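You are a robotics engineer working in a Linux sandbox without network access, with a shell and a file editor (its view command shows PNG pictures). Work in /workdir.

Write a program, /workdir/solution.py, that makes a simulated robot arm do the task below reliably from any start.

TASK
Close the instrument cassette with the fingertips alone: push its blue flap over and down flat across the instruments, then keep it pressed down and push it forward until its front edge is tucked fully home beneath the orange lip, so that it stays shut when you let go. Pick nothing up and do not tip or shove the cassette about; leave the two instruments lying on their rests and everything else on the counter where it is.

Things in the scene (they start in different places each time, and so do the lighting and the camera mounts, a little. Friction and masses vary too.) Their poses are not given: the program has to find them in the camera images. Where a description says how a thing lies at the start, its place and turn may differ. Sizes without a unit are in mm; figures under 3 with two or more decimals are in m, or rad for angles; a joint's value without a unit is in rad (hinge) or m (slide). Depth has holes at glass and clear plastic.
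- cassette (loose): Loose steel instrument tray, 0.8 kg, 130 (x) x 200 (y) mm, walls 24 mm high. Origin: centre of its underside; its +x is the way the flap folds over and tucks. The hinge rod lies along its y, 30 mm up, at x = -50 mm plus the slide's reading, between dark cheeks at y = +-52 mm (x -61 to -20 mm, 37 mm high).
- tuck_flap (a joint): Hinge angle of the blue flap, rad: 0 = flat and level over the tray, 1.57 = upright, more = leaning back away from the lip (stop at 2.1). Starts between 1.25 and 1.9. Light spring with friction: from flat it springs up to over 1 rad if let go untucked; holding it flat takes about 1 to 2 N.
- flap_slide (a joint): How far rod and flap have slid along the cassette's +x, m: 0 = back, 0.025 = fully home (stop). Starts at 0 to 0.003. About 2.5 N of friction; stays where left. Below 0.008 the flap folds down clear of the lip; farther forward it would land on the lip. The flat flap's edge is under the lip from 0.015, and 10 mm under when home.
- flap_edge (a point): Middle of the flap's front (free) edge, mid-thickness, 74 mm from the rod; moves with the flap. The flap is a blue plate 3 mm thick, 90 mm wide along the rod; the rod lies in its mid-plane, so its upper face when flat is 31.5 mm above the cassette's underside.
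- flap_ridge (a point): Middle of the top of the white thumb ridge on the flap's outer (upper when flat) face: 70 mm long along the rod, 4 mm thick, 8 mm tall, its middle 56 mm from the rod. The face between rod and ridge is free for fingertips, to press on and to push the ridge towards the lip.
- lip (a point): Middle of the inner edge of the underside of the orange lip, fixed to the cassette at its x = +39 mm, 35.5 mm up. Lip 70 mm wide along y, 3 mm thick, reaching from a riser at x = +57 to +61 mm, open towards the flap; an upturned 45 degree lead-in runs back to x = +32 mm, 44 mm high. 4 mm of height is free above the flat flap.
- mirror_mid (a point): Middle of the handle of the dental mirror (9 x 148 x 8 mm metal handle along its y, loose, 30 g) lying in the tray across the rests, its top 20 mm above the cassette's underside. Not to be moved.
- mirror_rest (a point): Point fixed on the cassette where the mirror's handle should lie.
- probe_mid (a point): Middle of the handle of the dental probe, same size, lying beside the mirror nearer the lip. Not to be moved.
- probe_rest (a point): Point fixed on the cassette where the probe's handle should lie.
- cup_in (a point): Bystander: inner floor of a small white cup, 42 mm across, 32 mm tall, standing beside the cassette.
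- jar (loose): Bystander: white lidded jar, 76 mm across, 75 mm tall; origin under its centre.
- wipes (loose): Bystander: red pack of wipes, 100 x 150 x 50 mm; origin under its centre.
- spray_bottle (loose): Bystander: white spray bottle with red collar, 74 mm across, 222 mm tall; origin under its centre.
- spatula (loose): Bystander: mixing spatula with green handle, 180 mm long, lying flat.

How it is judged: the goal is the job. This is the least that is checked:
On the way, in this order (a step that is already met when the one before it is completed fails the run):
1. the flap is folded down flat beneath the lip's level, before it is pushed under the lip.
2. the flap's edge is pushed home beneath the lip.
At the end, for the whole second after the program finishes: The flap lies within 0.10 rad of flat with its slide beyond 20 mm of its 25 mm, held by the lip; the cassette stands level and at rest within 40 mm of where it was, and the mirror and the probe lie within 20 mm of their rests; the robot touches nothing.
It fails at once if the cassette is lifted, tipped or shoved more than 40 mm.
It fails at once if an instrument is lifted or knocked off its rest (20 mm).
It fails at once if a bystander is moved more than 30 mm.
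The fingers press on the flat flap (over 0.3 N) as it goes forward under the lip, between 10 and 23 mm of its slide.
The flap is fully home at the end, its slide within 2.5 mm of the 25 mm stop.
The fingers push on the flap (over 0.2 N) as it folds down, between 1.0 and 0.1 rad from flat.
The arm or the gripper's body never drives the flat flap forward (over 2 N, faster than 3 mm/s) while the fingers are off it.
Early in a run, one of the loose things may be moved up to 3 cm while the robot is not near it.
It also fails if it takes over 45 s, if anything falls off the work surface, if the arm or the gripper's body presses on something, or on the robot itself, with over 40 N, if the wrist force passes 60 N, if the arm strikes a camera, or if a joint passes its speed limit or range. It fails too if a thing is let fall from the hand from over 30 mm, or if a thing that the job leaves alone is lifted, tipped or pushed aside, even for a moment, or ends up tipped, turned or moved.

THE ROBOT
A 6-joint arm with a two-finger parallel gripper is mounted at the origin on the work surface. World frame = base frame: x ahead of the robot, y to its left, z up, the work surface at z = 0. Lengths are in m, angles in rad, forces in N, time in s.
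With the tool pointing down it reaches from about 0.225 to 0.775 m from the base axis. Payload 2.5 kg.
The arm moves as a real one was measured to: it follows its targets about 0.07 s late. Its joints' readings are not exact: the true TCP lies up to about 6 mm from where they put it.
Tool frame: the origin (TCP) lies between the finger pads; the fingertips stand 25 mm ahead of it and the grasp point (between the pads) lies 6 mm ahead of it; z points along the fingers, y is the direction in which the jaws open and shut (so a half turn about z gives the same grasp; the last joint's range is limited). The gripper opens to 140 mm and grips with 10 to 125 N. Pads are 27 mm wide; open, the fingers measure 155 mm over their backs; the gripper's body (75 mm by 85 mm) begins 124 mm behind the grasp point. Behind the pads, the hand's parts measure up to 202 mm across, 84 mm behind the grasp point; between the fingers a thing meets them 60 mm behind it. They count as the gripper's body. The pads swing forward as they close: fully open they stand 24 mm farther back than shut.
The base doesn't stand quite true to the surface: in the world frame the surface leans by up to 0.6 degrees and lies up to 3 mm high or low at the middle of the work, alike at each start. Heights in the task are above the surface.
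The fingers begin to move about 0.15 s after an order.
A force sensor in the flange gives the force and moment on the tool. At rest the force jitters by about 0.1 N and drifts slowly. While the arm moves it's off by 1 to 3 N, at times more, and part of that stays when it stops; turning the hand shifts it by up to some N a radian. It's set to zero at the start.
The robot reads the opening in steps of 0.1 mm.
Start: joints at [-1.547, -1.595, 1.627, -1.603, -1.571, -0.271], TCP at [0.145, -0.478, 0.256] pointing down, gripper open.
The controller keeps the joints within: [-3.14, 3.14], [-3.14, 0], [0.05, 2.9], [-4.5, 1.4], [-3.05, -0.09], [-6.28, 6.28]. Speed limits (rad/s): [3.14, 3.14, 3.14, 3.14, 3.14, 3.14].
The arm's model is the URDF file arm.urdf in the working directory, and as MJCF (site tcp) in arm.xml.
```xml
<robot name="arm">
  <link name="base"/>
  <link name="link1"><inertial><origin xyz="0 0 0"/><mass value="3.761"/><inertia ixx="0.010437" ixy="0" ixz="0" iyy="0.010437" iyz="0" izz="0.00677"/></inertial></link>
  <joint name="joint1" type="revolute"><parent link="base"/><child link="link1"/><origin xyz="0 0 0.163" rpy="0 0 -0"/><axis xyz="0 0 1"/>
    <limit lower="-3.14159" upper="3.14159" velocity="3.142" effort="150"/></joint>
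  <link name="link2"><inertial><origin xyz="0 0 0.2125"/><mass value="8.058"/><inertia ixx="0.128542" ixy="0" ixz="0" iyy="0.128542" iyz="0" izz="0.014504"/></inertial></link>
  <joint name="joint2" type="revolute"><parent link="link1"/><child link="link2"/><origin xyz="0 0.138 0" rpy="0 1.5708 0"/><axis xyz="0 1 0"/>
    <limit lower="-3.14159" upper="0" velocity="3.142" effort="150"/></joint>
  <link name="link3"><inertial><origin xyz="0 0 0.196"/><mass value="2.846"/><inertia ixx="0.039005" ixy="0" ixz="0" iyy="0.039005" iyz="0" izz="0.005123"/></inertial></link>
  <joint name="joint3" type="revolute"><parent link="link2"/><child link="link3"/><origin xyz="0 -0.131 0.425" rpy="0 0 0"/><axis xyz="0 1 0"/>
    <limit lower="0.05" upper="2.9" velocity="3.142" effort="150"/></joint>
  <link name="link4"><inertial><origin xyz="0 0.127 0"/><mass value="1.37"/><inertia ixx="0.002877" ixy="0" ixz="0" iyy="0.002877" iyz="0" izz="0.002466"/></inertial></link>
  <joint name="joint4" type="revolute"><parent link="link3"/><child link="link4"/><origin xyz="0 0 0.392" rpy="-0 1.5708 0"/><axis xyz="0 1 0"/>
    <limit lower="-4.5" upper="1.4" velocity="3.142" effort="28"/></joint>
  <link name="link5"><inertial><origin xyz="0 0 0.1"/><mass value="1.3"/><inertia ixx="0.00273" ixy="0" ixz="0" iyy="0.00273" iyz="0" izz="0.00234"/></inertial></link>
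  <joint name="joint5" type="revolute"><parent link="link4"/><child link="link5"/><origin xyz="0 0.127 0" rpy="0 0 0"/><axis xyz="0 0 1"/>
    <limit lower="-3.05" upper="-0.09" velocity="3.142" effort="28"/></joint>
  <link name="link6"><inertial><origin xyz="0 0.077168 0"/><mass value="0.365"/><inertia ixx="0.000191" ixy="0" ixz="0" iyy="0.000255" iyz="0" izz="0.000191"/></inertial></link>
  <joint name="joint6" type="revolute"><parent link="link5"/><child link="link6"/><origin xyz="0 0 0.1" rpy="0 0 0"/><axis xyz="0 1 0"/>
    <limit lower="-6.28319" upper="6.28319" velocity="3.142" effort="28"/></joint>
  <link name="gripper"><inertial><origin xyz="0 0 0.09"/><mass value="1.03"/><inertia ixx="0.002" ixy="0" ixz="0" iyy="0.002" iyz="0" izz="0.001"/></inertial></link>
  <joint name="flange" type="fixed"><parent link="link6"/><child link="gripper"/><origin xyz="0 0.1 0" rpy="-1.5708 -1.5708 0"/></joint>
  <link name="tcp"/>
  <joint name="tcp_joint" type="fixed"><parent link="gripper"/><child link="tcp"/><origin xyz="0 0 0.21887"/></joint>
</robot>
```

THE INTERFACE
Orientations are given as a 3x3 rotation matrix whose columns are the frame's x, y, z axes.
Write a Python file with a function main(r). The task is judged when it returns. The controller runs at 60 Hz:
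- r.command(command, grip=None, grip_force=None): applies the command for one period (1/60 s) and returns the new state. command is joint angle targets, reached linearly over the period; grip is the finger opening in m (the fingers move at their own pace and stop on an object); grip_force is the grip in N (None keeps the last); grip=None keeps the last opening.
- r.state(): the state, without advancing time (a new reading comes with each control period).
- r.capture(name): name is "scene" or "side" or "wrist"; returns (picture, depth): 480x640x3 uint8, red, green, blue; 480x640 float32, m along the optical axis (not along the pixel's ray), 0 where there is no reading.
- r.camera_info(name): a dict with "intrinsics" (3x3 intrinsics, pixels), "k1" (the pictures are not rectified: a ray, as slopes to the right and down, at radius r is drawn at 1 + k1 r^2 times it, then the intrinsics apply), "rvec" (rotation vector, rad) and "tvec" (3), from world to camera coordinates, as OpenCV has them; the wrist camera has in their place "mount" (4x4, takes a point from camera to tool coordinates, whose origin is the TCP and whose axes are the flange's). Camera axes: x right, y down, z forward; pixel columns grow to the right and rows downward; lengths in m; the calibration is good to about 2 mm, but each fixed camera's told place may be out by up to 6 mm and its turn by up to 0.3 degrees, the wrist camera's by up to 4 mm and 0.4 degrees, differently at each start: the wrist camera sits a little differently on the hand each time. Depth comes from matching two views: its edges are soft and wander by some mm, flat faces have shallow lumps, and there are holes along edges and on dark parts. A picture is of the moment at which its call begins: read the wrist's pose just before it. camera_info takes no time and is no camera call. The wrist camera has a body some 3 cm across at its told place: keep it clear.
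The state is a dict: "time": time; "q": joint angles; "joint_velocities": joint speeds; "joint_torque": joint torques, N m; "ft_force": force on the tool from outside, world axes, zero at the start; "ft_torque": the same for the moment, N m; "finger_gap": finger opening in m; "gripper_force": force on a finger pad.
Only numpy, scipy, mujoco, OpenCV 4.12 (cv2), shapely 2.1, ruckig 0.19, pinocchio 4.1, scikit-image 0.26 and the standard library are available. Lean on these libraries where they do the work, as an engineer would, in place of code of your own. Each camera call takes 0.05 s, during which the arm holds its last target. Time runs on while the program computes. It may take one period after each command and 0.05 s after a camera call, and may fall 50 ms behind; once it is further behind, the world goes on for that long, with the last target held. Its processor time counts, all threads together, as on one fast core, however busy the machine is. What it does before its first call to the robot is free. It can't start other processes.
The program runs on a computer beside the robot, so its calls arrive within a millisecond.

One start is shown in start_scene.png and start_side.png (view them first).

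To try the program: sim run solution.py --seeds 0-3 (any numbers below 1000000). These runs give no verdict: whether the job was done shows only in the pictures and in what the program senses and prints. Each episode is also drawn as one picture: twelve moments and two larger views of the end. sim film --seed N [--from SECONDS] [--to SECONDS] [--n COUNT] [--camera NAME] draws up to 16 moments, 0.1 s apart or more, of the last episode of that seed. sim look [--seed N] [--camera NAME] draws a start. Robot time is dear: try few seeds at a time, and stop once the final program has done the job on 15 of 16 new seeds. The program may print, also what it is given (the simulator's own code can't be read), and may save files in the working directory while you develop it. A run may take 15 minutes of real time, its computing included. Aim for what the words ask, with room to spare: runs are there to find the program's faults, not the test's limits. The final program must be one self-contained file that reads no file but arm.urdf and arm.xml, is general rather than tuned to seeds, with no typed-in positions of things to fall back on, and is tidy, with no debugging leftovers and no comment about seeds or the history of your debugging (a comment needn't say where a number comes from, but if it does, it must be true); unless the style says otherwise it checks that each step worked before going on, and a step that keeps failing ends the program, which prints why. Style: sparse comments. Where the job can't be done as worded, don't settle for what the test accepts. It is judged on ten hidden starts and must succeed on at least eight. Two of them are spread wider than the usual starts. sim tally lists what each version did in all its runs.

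```bash
cd /workdir; ls -la; cat arm.xml; sim --help
```

View /workdir/start_scene.png

View /workdir/start_side.png

```text
total 824
drwxr-xr-x  3 agent agent   4096 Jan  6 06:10 .
drwxr-xr-x 23 root  root    4096 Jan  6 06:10 ..
-rw-r--r--  1 agent agent   2854 Jan  1  1970 arm.urdf
-rw-r--r--  1 agent agent   1910 Jan  1  1970 arm.xml
drwxr-xr-x  2 agent agent   4096 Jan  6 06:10 pics
-rw-r--r--  1 agent agent 437481 Jan  1  1970 start_scene.png
-rw-r--r--  1 agent agent 381248 Jan  1  1970 start_side.png
<mujoco model="arm">
  <compiler angle="radian" eulerseq="XYZ"/>
  <worldbody>
    <body name="link1" pos="0 0 0.163" euler="0 0 -0">
      <joint name="joint1" axis="0 0 1" range="-3.14159 3.14159" armature="2.92"/>
      <inertial pos="0 0 0" mass="3.761" fullinertia="0.010437 0.010437 0.00677 0 0 0"/>
      <body name="link2" pos="0 0.138 0" euler="0 1.5708 0">
        <joint name="joint2" axis="0 1 0" range="-3.14159 0" armature="2.93"/>
        <inertial pos="0 0 0.2125" mass="8.058" fullinertia="0.128542 0.128542 0.014504 0 0 0"/>
        <body name="link3" pos="0 -0.131 0.425" euler="0 0 0">
          <joint name="joint3" axis="0 1 0" range="0.05 2.9" armature="2.59"/>
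          <inertial pos="0 0 0.196" mass="2.846" fullinertia="0.039005 0.039005 0.005123 0 0 0"/>
          <body name="link4" pos="0 0 0.392" euler="-0 1.5708 0">
            <joint name="joint4" axis="0 1 0" range="-4.5 1.4" armature="0.304"/>
            <inertial pos="0 0.127 0" mass="1.37" fullinertia="0.002877 0.002877 0.002466 0 0 0"/>
            <body name="link5" pos="0 0.127 0" euler="0 0 0">
              <joint name="joint5" axis="0 0 1" range="-3.05 -0.09" armature="0.299"/>
              <inertial pos="0 0 0.1" mass="1.3" fullinertia="0.00273 0.00273 0.00234 0 0 0"/>
              <body name="link6" pos="0 0 0.1" euler="0 0 0">
                <joint name="joint6" axis="0 1 0" range="-6.28319 6.28319" armature="0.292"/>
                <inertial pos="0 0.077168 0" mass="0.365" fullinertia="0.000191 0.000255 0.000191 0 0 0"/>
                <body name="gripper" pos="0 0.1 0" euler="-1.5708 -1.5708 0">
                  <inertial pos="0 0 0.090" mass="1.03" diaginertia="0.002 0.002 0.001"/>
                  <site name="tcp" pos="0 0 0.21887"/>
                </body>
              </body>
            </body>
          </body>
        </body>
      </body>
    </body>
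  </worldbody>
</mujoco>usage: sim [-h] {run,look,film,tally} ...

positional arguments:
  {run,look,film,tally}

options:
  -h, --help            show this help message and exit
```

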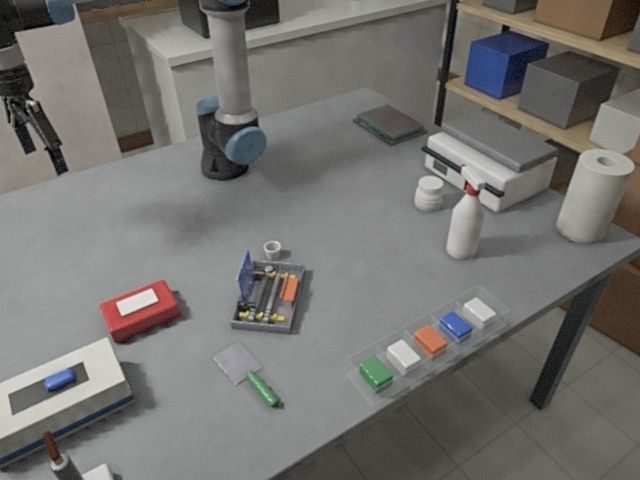

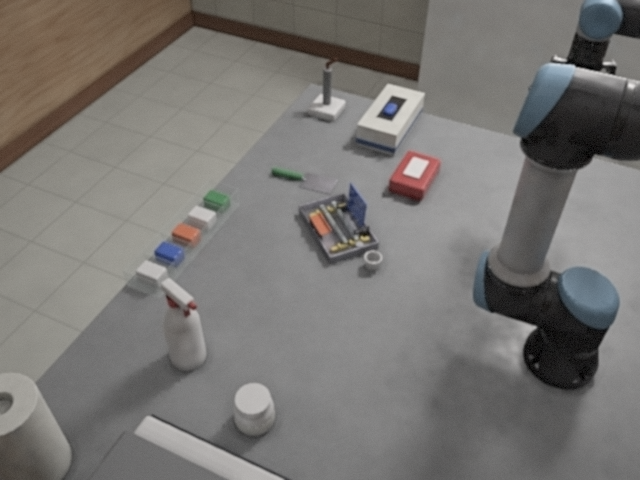

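```bash
cd /workdir; sim run --help; sim look --help; sim film --help; for s in 1 2 3 4 5 6; do sim look --seed $s; done; ls pics; nproc
```

```text
usage: sim run [-h] [--seeds SEEDS] [--film] program

positional arguments:
  program

options:
  -h, --help     show this help message and exit
  --seeds SEEDS
  --film
usage: sim look [-h] [--seed SEED] [--camera CAMERA]

options:
  -h, --help       show this help message and exit
  --seed SEED
  --camera CAMERA
usage: sim film [-h] [--seed SEED] [--from START] [--to STOP] [--n N]
                [--camera CAMERA]

options:
  -h, --help       show this help message and exit
  --seed SEED
  --from START
  --to STOP
  --n N
  --camera CAMERA
picture: /workdir/pics/look_1.png
picture: /workdir/pics/look_2.png
picture: /workdir/pics/look_3.png
picture: /workdir/pics/look_4.png
picture: /workdir/pics/look_5.png
picture: /workdir/pics/look_6.png
look_1.png
look_2.png
look_3.png
look_4.png
look_5.png
look_6.png
4
```

```bash
cd /workdir; python3 -c "
import cv2,numpy as np
im=[cv2.imread(f'pics/look_{i}.png') for i in range(1,7)]
print(im[0].shape)
cv2.imwrite('pics/m.png',np.vstack([np.hstack(im[:3]),np.hstack(im[3:])]))"
```

View /workdir/pics/m.png

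```text
(480, 640, 3)
```

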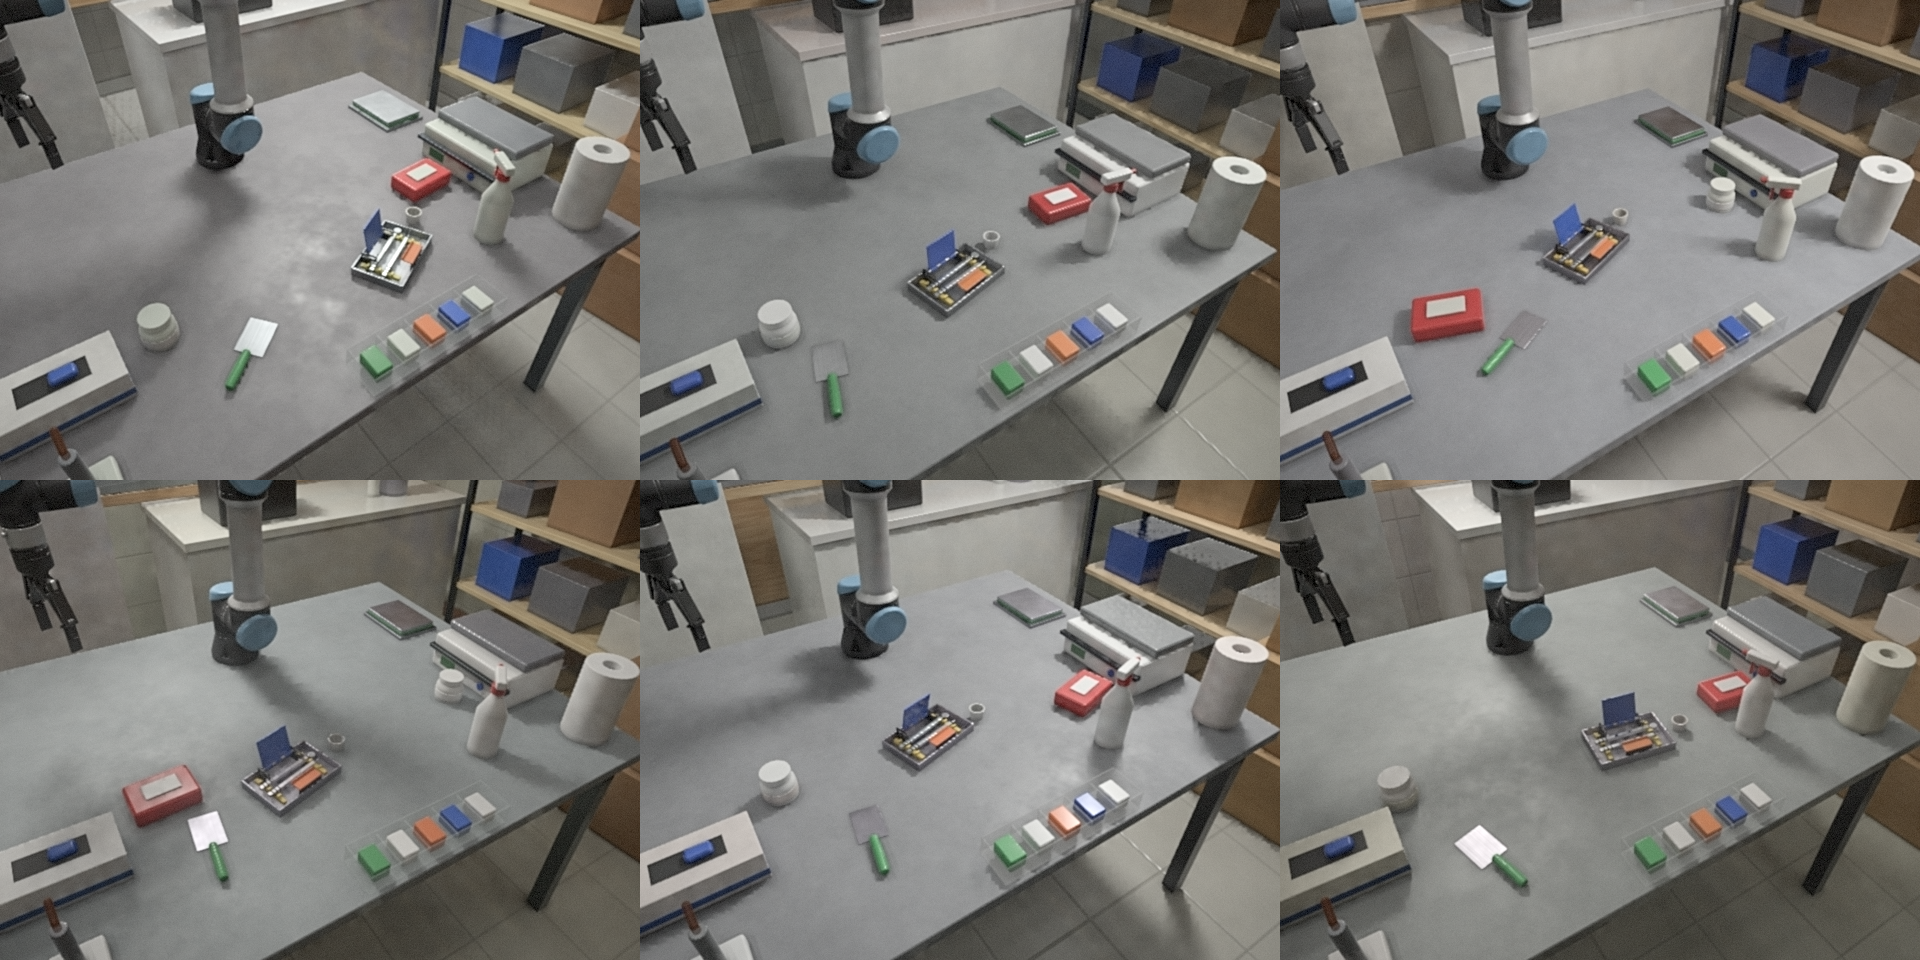

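```bash
cd /workdir; mkdir -p dev data; cat > dev/grab.py <<'E'
import pickle,time,numpy as np
def main(r):
    d={n:(r.capture(n),r.camera_info(n)) for n in ("scene","side","wrist")}
    d['state']=r.state()
    print({n:d[n][1] for n in ("scene","side","wrist")}, d['state'])
    pickle.dump(d,open(f'/workdir/data/start_{time.time_ns()}.pkl','wb'))
E
sim run dev/grab.py --seeds 1-3; ls data
```

```text
seed 1: ran (1.45 s)
  peaks (forces smoothed over 0.04 s; joint_speed as a share of its limit): {'wrist_N': 0.03, 'joint_speed': 0.0}
  printed:
    {'scene': {'intrinsics': array([[510.06228304,   0.        , 319.28367036],
           [  0.        , 510.06228304, 240.42300367],
           [  0.        ,   0.        ,   1.        ]]), 'k1': -0.0012705059559725699, 'rvec': array([ 2.08654242,  1.10757396, -0.50669677]), 'tvec': array([-0.31437047, -0.27297483,  1.60922337])}, 'side': {'intrinsics': array([[642.53692988,   0.        , 324.16934503],
           [  0.        , 642.53692988, 238.15477287],
           [  0.        ,   0.        ,   1.        ]]), 'k1': -0.011712956783723824, 'rvec': array([ 0.60354113, -2.69916268,  1.08833747]), 'tvec': array([0.49811376, 0.23578535, 1.35262672])}, 'wrist': {'intrinsics': array([[369.68883204,   0.        , 322.84178447],
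           [  0.        , 369.68883204, 233.95316476],
           [  0.        ,   0.        ,   1.        ]]), 'k1': -0.07573521862665893, 'mount': array([[ 2.59249070e-04, -9.74537867e-01, -2.24222833e-01,
             7.40175395e-02],
           [ 9.99999910e-01,  3.28118877e-04, -2.69888765e-04,
             6.91226468e-03],
           [ 3.36588566e-04, -2.24222743e-01,  9.74537864e-01,
            -1.98921408e-01],
           [ 0.00000000e+00,  0.00000000e+00,  0.00000000e+00,
             1.00000000e+00]])}} {'time': 0.15, 'q': array([-1.547292, -1.594488,  1.627176, -1.60344 , -1.5708  , -0.271296]), 'joint_velocities': array([-0.00070984,  0.00187028, -0.00089219, -0.00036637, -0.00098587,
           -0.00148562]), 'joint_torque': array([-9.11922380e-02, -2.29075122e+01, -2.36843820e+01, -2.62534394e+00,
           -6.76374113e-03, -2.06882162e-04]), 'ft_force': array([ 0.15711241, -0.03373633, -0.00091646]), 'ft_torque': array([ 0.00430743, -0.00140162,  0.00418223]), 'gripper_force': 0.0, 'finger_gap': 0.139986}
seed 2: ran (1.45 s)
  peaks (forces smoothed over 0.04 s; joint_speed as a share of its limit): {'wrist_N': 0.03, 'joint_speed': 0.0}
  printed:
    {'scene': {'intrinsics': array([[510.06228304,   0.        , 319.28367036],
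           [  0.        , 510.06228304, 240.42300367],
           [  0.        ,   0.        ,   1.        ]]), 'k1': -0.0012705059559725699, 'rvec': array([ 2.04450859,  1.11323724, -0.49433533]), 'tvec': array([-0.3247452 , -0.23066523,  1.5993366 ])}, 'side': {'intrinsics': array([[642.53692988,   0.        , 324.16934503],
           [  0.        , 642.53692988, 238.15477287],
           [  0.        ,   0.        ,   1.        ]]), 'k1': -0.011712956783723824, 'rvec': array([ 0.66556945, -2.67603754,  1.09435083]), 'tvec': array([0.50743802, 0.25858612, 1.35793831])}, 'wrist': {'intrinsics': array([[369.68883204,   0.        , 322.84178447],
           [  0.        , 369.68883204, 233.95316476],
           [  0.        ,   0.        ,   1.        ]]), 'k1': -0.07573521862665893, 'mount': array([[ 2.59249070e-04, -9.74537867e-01, -2.24222833e-01,
             7.40186300e-02],
           [ 9.99999910e-01,  3.28118877e-04, -2.69888765e-04,
             6.91586476e-03],
           [ 3.36588566e-04, -2.24222743e-01,  9.74537864e-01,
            -1.98921772e-01],
           [ 0.00000000e+00,  0.00000000e+00,  0.00000000e+00,
             1.00000000e+00]])}} {'time': 0.15, 'q': array([-1.547256, -1.594464,  1.627224, -1.603536, -1.57086 , -0.271368]), 'joint_velocities': array([-0.00131647,  0.00079451,  0.00107254, -0.0013066 ,  0.00111477,
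           -0.00053199]), 'joint_torque': array([-9.02572276e-02, -2.29011953e+01, -2.36799089e+01, -2.61918989e+00,
           -1.15164531e-02, -2.66085642e-03]), 'ft_force': array([-0.10520248,  0.03058692,  0.06629099]), 'ft_torque': array([0.00033031, 0.0057159 , 0.00108803]), 'gripper_force': 0.0, 'finger_gap': 0.139986}
seed 3: ran (1.45 s)
  peaks (forces smoothed over 0.04 s; joint_speed as a share of its limit): {'wrist_N': 0.03, 'joint_speed': 0.0}
  printed:
    {'scene': {'intrinsics': array([[510.06228304,   0.        , 319.28367036],
           [  0.        , 510.06228304, 240.42300367],
           [  0.        ,   0.        ,   1.        ]]), 'k1': -0.0012705059559725699, 'rvec': array([ 2.04462935,  1.12450294, -0.52064144]), 'tvec': array([-0.29696286, -0.23803527,  1.61807758])}, 'side': {'intrinsics': array([[642.53692988,   0.        , 324.16934503],
           [  0.        , 642.53692988, 238.15477287],
           [  0.        ,   0.        ,   1.        ]]), 'k1': -0.011712956783723824, 'rvec': array([ 0.6408074 , -2.69949821,  1.0779641 ]), 'tvec': array([0.50849255, 0.22468445, 1.35699066])}, 'wrist': {'intrinsics': array([[369.68883204,   0.        , 322.84178447],
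           [  0.        , 369.68883204, 233.95316476],
           [  0.        ,   0.        ,   1.        ]]), 'k1': -0.07573521862665893, 'mount': array([[ 2.59249070e-04, -9.74537867e-01, -2.24222833e-01,
             7.40178619e-02],
           [ 9.99999910e-01,  3.28118877e-04, -2.69888765e-04,
             6.91330707e-03],
           [ 3.36588566e-04, -2.24222743e-01,  9.74537864e-01,
            -1.98921619e-01],
           [ 0.00000000e+00,  0.00000000e+00,  0.00000000e+00,
             1.00000000e+00]])}} {'time': 0.15, 'q': array([-1.547328, -1.594452,  1.627212, -1.6035  , -1.570752, -0.271296]), 'joint_velocities': array([-5.98308464e-04, -6.81829802e-04,  7.47096709e-04,  4.66099947e-05,
            4.22491060e-04, -6.42963196e-05]), 'joint_torque': array([-8.75418564e-02, -2.29023583e+01, -2.36890122e+01, -2.61346291e+00,
           -4.70133797e-03,  4.29646305e-03]), 'ft_force': array([ 0.07939776, -0.08986637, -0.20160195]), 'ft_torque': array([ 0.00168653,  0.00377406, -0.00326836]), 'gripper_force': 0.0, 'finger_gap': 0.139986}
3 run
start_1799215971224089082.pkl
start_1799215971525593557.pkl
start_1799215971582287457.pkl
```

```bash
cd /workdir; cat > dev/base.py <<'E'
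import cv2
import mujoco
import numpy as np
from ruckig import InputParameter, Ruckig, Trajectory
from scipy.optimize import least_squares
from scipy.spatial.transform import Rotation

cv2.setNumThreads(1)
DT = 1 / 60
TIP = 0.025


class Failure(Exception):
    pass


def frame(position, yaw=0.0):
    T = np.eye(4)
    T[:3, :3] = Rotation.from_euler("z", yaw).as_matrix()
    T[:3, 3] = position
    return T


def apply(T, points):
    return np.asarray(points) @ T[:3, :3].T + T[:3, 3]


class Arm:
    def __init__(self, r):
        self.model = mujoco.MjModel.from_xml_path("arm.xml")
        self.data = mujoco.MjData(self.model)
        self.r = r
        self.state = r.state()
        self.target = np.array(self.state["q"])

    def fk(self, q):
        self.data.qpos[:] = q
        mujoco.mj_kinematics(self.model, self.data)
        T = np.eye(4)
        T[:3, :3] = self.data.site_xmat[0].reshape(3, 3)
        T[:3, 3] = self.data.site_xpos[0]
        return T

    def ik(self, T, q):
        q = np.array(q)
        J = np.zeros((6, 6))
        for _ in range(100):
            now = self.fk(q)
            turn = Rotation.from_matrix(T[:3, :3] @ now[:3, :3].T).as_rotvec()
            error = np.r_[T[:3, 3] - now[:3, 3], turn]
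            if np.linalg.norm(error) < 1e-6:
                low, high = self.model.jnt_range.T
                if np.all((q > low + 0.03) & (q < high - 0.03)):
                    return q
                break
            mujoco.mj_comPos(self.model, self.data)
            mujoco.mj_jacSite(self.model, self.data, J[:3], J[3:], 0)
            step = np.linalg.solve(J.T @ J + 1e-6 * np.eye(6), J.T @ error)
            q += step * min(1, 0.3 / np.abs(step).max())
        raise Failure(f"the arm cannot reach {T[:3, 3].round(3)}")

    def send(self, q, grip=None):
        self.target = np.array(q)
        self.state = self.r.command(self.target, grip)

    def hold(self, seconds):
        for _ in range(round(seconds / DT)):
            self.send(self.target)

    def move_joints(self, goal, grip=None):
        for q in profile(self.target, goal, 1.3, 2.5, 12.0):
            self.send(q, grip)


def profile(start, goal, speed, acceleration, jerk):
    n = len(start)
    inp, path = InputParameter(n), Trajectory(n)
    inp.current_position, inp.target_position = list(start), list(goal)
    inp.max_velocity, inp.max_acceleration, inp.max_jerk = [speed] * n, [acceleration] * n, [jerk] * n
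    Ruckig(n).calculate(inp, path)
    return [np.array(path.at_time(min(t, path.duration))[0]) for t in np.arange(DT, path.duration + 2*DT, DT)]


def tool_pose(cassette, tip):
    T = cassette @ frame(np.add(tip, [0, 0, TIP]))
    T[:3, :3] = T[:3, :3] @ np.diag([1.0, -1.0, -1.0])
    return T


class View:
    def __init__(self, rgb, depth, info, tool=None):
        self.rgb, self.depth = rgb, depth
        self.K = np.array(info["intrinsics"])
        self.k1 = info["k1"]
        if "mount" in info:
            self.pose = tool @ info["mount"]
        else:
            T = frame(info["tvec"])
            T[:3, :3] = Rotation.from_rotvec(info["rvec"]).as_matrix()
            self.pose = np.linalg.inv(T)
        h, s, v = cv2.split(cv2.cvtColor(rgb, cv2.COLOR_RGB2HSV))
        self.blue = (h > 102) & (h < 128) & (s > 90) & (v > 30)
        self.orange = (h > 4) & (h < 19) & (s > 90) & (v > 60)

    def rays(self, pixels):
        xy = cv2.undistortPoints(np.asarray(pixels, float).reshape(-1, 1, 2), self.K, np.array([self.k1, 0, 0, 0]))
        return np.c_[xy[:, 0], np.ones(len(xy))]

    def points(self, mask):
        v, u = np.nonzero(mask & (self.depth > 0))
        if not len(u):
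            return np.empty((0, 3))
        return apply(self.pose, self.rays(np.c_[u, v]) * self.depth[v, u, None])

    def project(self, points):
        p = apply(np.linalg.inv(self.pose), points)
        xy = p[..., :2] / p[..., 2:]
        xy = xy * (1 + self.k1 * (xy ** 2).sum(-1, keepdims=True))
        return xy @ self.K[:2, :2].T + self.K[:2, 2]

    def blobs(self, mask, least):
        n, labels, stats, _ = cv2.connectedComponentsWithStats(mask.astype(np.uint8))
        found = [self.points(labels == i) for i in range(1, n) if stats[i, cv2.CC_STAT_AREA] >= least]
        return [p for p in found if len(p) >= least / 2]


def find_cassette(views):
    best = None
    for view in views:
        lips = [np.median(p, 0) for p in view.blobs(view.orange, 30)]
        flaps = [np.median(p, 0) for p in view.blobs(view.blue, 30)]
        for lip in lips:
            for flap in flaps:
                d = lip[:2] - flap[:2]
                miss = np.linalg.norm([(np.linalg.norm(d) - 0.097) / 2, lip[2] - 0.039, flap[2] - 0.068])
                if best is None or miss < best[0]:
                    best = miss, lip, d / np.linalg.norm(d)
    miss, lip, d = best
    print('miss',miss)
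    return frame([*(lip[:2] - 0.047 * d), 0], np.arctan2(d[1], d[0]))
E
cat > dev/t1.py <<'E'
import sys,pickle,glob;sys.path.insert(0,'dev')
from base import *
np.set_printoptions(precision=3,suppress=True)
for f in sorted(glob.glob('data/start*')):
    d=pickle.load(open(f,'rb'))
    for n in('scene','side'):
        v=View(*d[n][0],d[n][1])
        print(n,'O',[(len(p),np.median(p,0)) for p in v.blobs(v.orange,30) if abs(np.median(p,0)[2])<.15])
        print(n,'B',[(len(p),np.median(p,0)) for p in v.blobs(v.blue,30)if abs(np.median(p,0)[2])<.15])
        c=find_cassette([v]);print(c[:3,3],np.arctan2(c[1,0],c[0,0]))
class R:
    def state(s):return d['state']
a=Arm(R());print(a.fk(a.target))
E
python3 dev/t1.py
```

```text
scene O [(160, array([ 0.636,  1.232, -0.063])), (293, array([0.532, 0.024, 0.032])), (539, array([0.897, 0.044, 0.038]))]
scene B [(2324, array([-0.198,  1.468, -0.083])), (613, array([ 0.431, -0.018,  0.057])), (405, array([0.897, 0.114, 0.04 ])), (506, array([ 0.628, -0.6  ,  0.084])), (285, array([ 0.68 , -0.578,  0.019])), (162, array([ 0.682, -0.694,  0.022]))]
miss 0.014158088957532067
[0.488 0.006 0.   ] 0.3916497859896864
side O [(937, array([ 1.579, -0.661,  0.041])), (107, array([ 1.58 , -0.898, -0.022])), (33, array([ 1.587, -0.67 , -0.029])), (563, array([ 1.584, -0.04 ,  0.037])), (52, array([ 1.576, -0.188, -0.027])), (307, array([0.899, 0.053, 0.04 ])), (374, array([0.533, 0.025, 0.028]))]
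side B [(109, array([ 0.619, -0.59 ,  0.089])), (303, array([0.896, 0.125, 0.04 ])), (102, array([ 0.443, -0.032,  0.063]))]
miss 0.013010559462612273
[ 0.493 -0.     0.   ] 0.5635822369785549
scene O [(534, array([ 0.647,  1.238, -0.035])), (318, array([0.637, 0.004, 0.036])), (533, array([0.895, 0.046, 0.043]))]
scene B [(2552, array([-0.211,  1.479, -0.056])), (571, array([ 0.543, -0.024,  0.068])), (395, array([0.893, 0.117, 0.042])), (479, array([ 0.62 , -0.596,  0.085])), (295, array([ 0.675, -0.571,  0.02 ])), (107, array([ 0.675, -0.682,  0.02 ]))]
miss 0.002837608088494767
[ 0.592 -0.009  0.   ] 0.28864182575350195
side O [(289, array([0.9  , 0.059, 0.041])), (200, array([ 0.647, -0.   ,  0.03 ]))]
side B [(130, array([ 0.624, -0.593,  0.081])), (303, array([0.898, 0.13 , 0.042]))]
miss 0.029210250433829733
[0.898 0.106 0.   ] -1.5432421849856897
scene O [(238, array([0.709, 0.169, 0.037])), (508, array([0.903, 0.044, 0.039]))]
scene B [(2344, array([-0.189,  1.462, -0.087])), (217, array([0.613, 0.132, 0.074])), (414, array([0.904, 0.113, 0.041])), (446, array([ 0.632, -0.6  ,  0.083])), (242, array([ 0.686, -0.579,  0.019])), (183, array([ 0.686, -0.698,  0.019]))]
miss 0.006753573088600681
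[0.665 0.152 0.   ] 0.3631683897610434
side O [(3436, array([ 1.464, -0.514, -0.076])), (45, array([ 1.466, -0.951, -0.132])), (106, array([ 1.466, -0.175, -0.131])), (388, array([ 1.47 , -0.038, -0.136])), (34, array([ 1.454,  0.115, -0.013])), (315, array([0.889, 0.055, 0.039])), (311, array([0.704, 0.167, 0.033]))]
side B [(148, array([ 0.618, -0.601,  0.075])), (332, array([0.889, 0.125, 0.037]))]
miss 0.033498331557241204
[0.889 0.102 0.   ] -1.5649998794655258
[[ 0.291 -0.957 -0.     0.145]
 [-0.957 -0.291  0.    -0.478]
 [-0.    -0.    -1.     0.256]
 [ 0.     0.     0.     1.   ]]
```

```bash
cd /workdir; (cat dev/base.py; cat <<'E'
import pickle,time
def main(r):
    a=Arm(r)
    vs=[View(*r.capture(n),r.camera_info(n)) for n in ("scene",)]
    c=find_cassette(vs)
    out=[]
    def snap():
        a.hold(.5)
        T=a.fk(a.state['q']); out.append((*r.capture('wrist'),r.camera_info('wrist'),T)); print(a.state['time'],a.state['ft_force'],a.state['q'],a.state['finger_gap'])
    q=a.target.copy(); q[0]=np.arctan2(c[1,3],c[0,3])-.25
    q=a.ik(tool_pose(c,[-.02,0,.23]),q)
    a.move_joints(q); snap()
    a.move_joints(a.ik(tool_pose(c,[-.02,0,.125]),q)); snap()
    a.move_joints(a.ik(tool_pose(c,[-.11,0,.135]),q),0.0); a.hold(1.2); snap()
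    a.move_joints(a.ik(tool_pose(c,[-.12,0,.07]),q),0.0); snap()
    pickle.dump((c,out),open(f'/workdir/data/w_{time.time_ns()}.pkl','wb'))
E
) > dev/g2.py; sim run dev/g2.py --seeds 1-3
python3 -c "
import cv2,numpy as np,pickle,glob
rows=[np.hstack([o[0][...,::-1] for o in pickle.load(open(f,'rb'))[1][1:]]) for f in sorted(glob.glob('data/w_*'))]
cv2.imwrite('pics/m.png',np.vstack(rows))"
```

View /workdir/pics/m.png

```text
seed 1: ran (9.32 s)
  peaks (forces smoothed over 0.04 s; joint_speed as a share of its limit): {'wrist_N': 2.18, 'joint_speed': 0.41}
  printed:
    miss 0.006959482283488417
    2.5 [1.01479199 9.64125999 0.14906557] [ 0.016428 -1.19178   1.15086  -1.52994  -1.570752 -0.357552] 0.139986
    3.9667 [1.68987678 9.98169616 0.28115422] [ 0.016368 -1.168704  1.387884 -1.790028 -1.570788 -0.357624] 0.139986
    6.6167 [0.99725908 9.7936945  0.20551466] [-0.03972  -1.382904  1.645224 -1.833084 -1.570752 -0.4137  ] 0.0
    7.9667 [1.21388737 9.87388798 0.22566376] [-0.047004 -1.352952  1.78482  -2.00268  -1.57074  -0.420996] 0.0
seed 2: ran (9.05 s)
  peaks (forces smoothed over 0.04 s; joint_speed as a share of its limit): {'wrist_N': 1.97, 'joint_speed': 0.41}
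  printed:
    miss 0.003006156277636309
    2.2833 [-1.11708839  2.59078588 -0.0193551 ] [-0.2628   -1.41618   1.439256 -1.593912 -1.570824 -0.554532] 0.139986
    3.75 [-0.95952084  2.96979635  0.71974485] [-0.2628   -1.3779    1.665612 -1.858572 -1.570824 -0.554508] 0.139986
    6.35 [-0.68433009  3.31997256  0.31682665] [-0.3624   -1.586496  1.868484 -1.852812 -1.570752 -0.654096] 0.0
    7.7 [-1.22083757  3.7084791   0.26039086] [-0.3756   -1.549788  2.009784 -2.030784 -1.570764 -0.667344] 0.0
seed 3: ran (9.08 s)
  peaks (forces smoothed over 0.04 s; joint_speed as a share of its limit): {'wrist_N': 1.81, 'joint_speed': 0.41}
  printed:
    miss 0.013966270954441778
    2.2667 [-2.69532119 -1.06428946 -0.17556571] [-0.29502  -1.67064   1.701312 -1.601412 -1.570764 -0.688728] 0.139986
    3.75 [-3.14248958 -0.11779352 -0.35224683] [-0.295152 -1.627788  1.934712 -1.87776  -1.57086  -0.6888  ] 0.139986
    6.3667 [-2.94966924 -0.3074706  -0.41892971] [-0.448644 -1.850052  2.088696 -1.809444 -1.570764 -0.842268] 0.0
    7.7333 [-2.65733087 -0.60189627 -0.0827651 ] [-0.46956  -1.815156  2.239752 -1.995432 -1.570812 -0.86328 ] 0.0
seed 1 drawn, picture: /workdir/pics/film_6_1.png
seed 2 drawn, picture: /workdir/pics/film_6_2.png
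seed 3 drawn, picture: /workdir/pics/film_6_3.png
3 run
```

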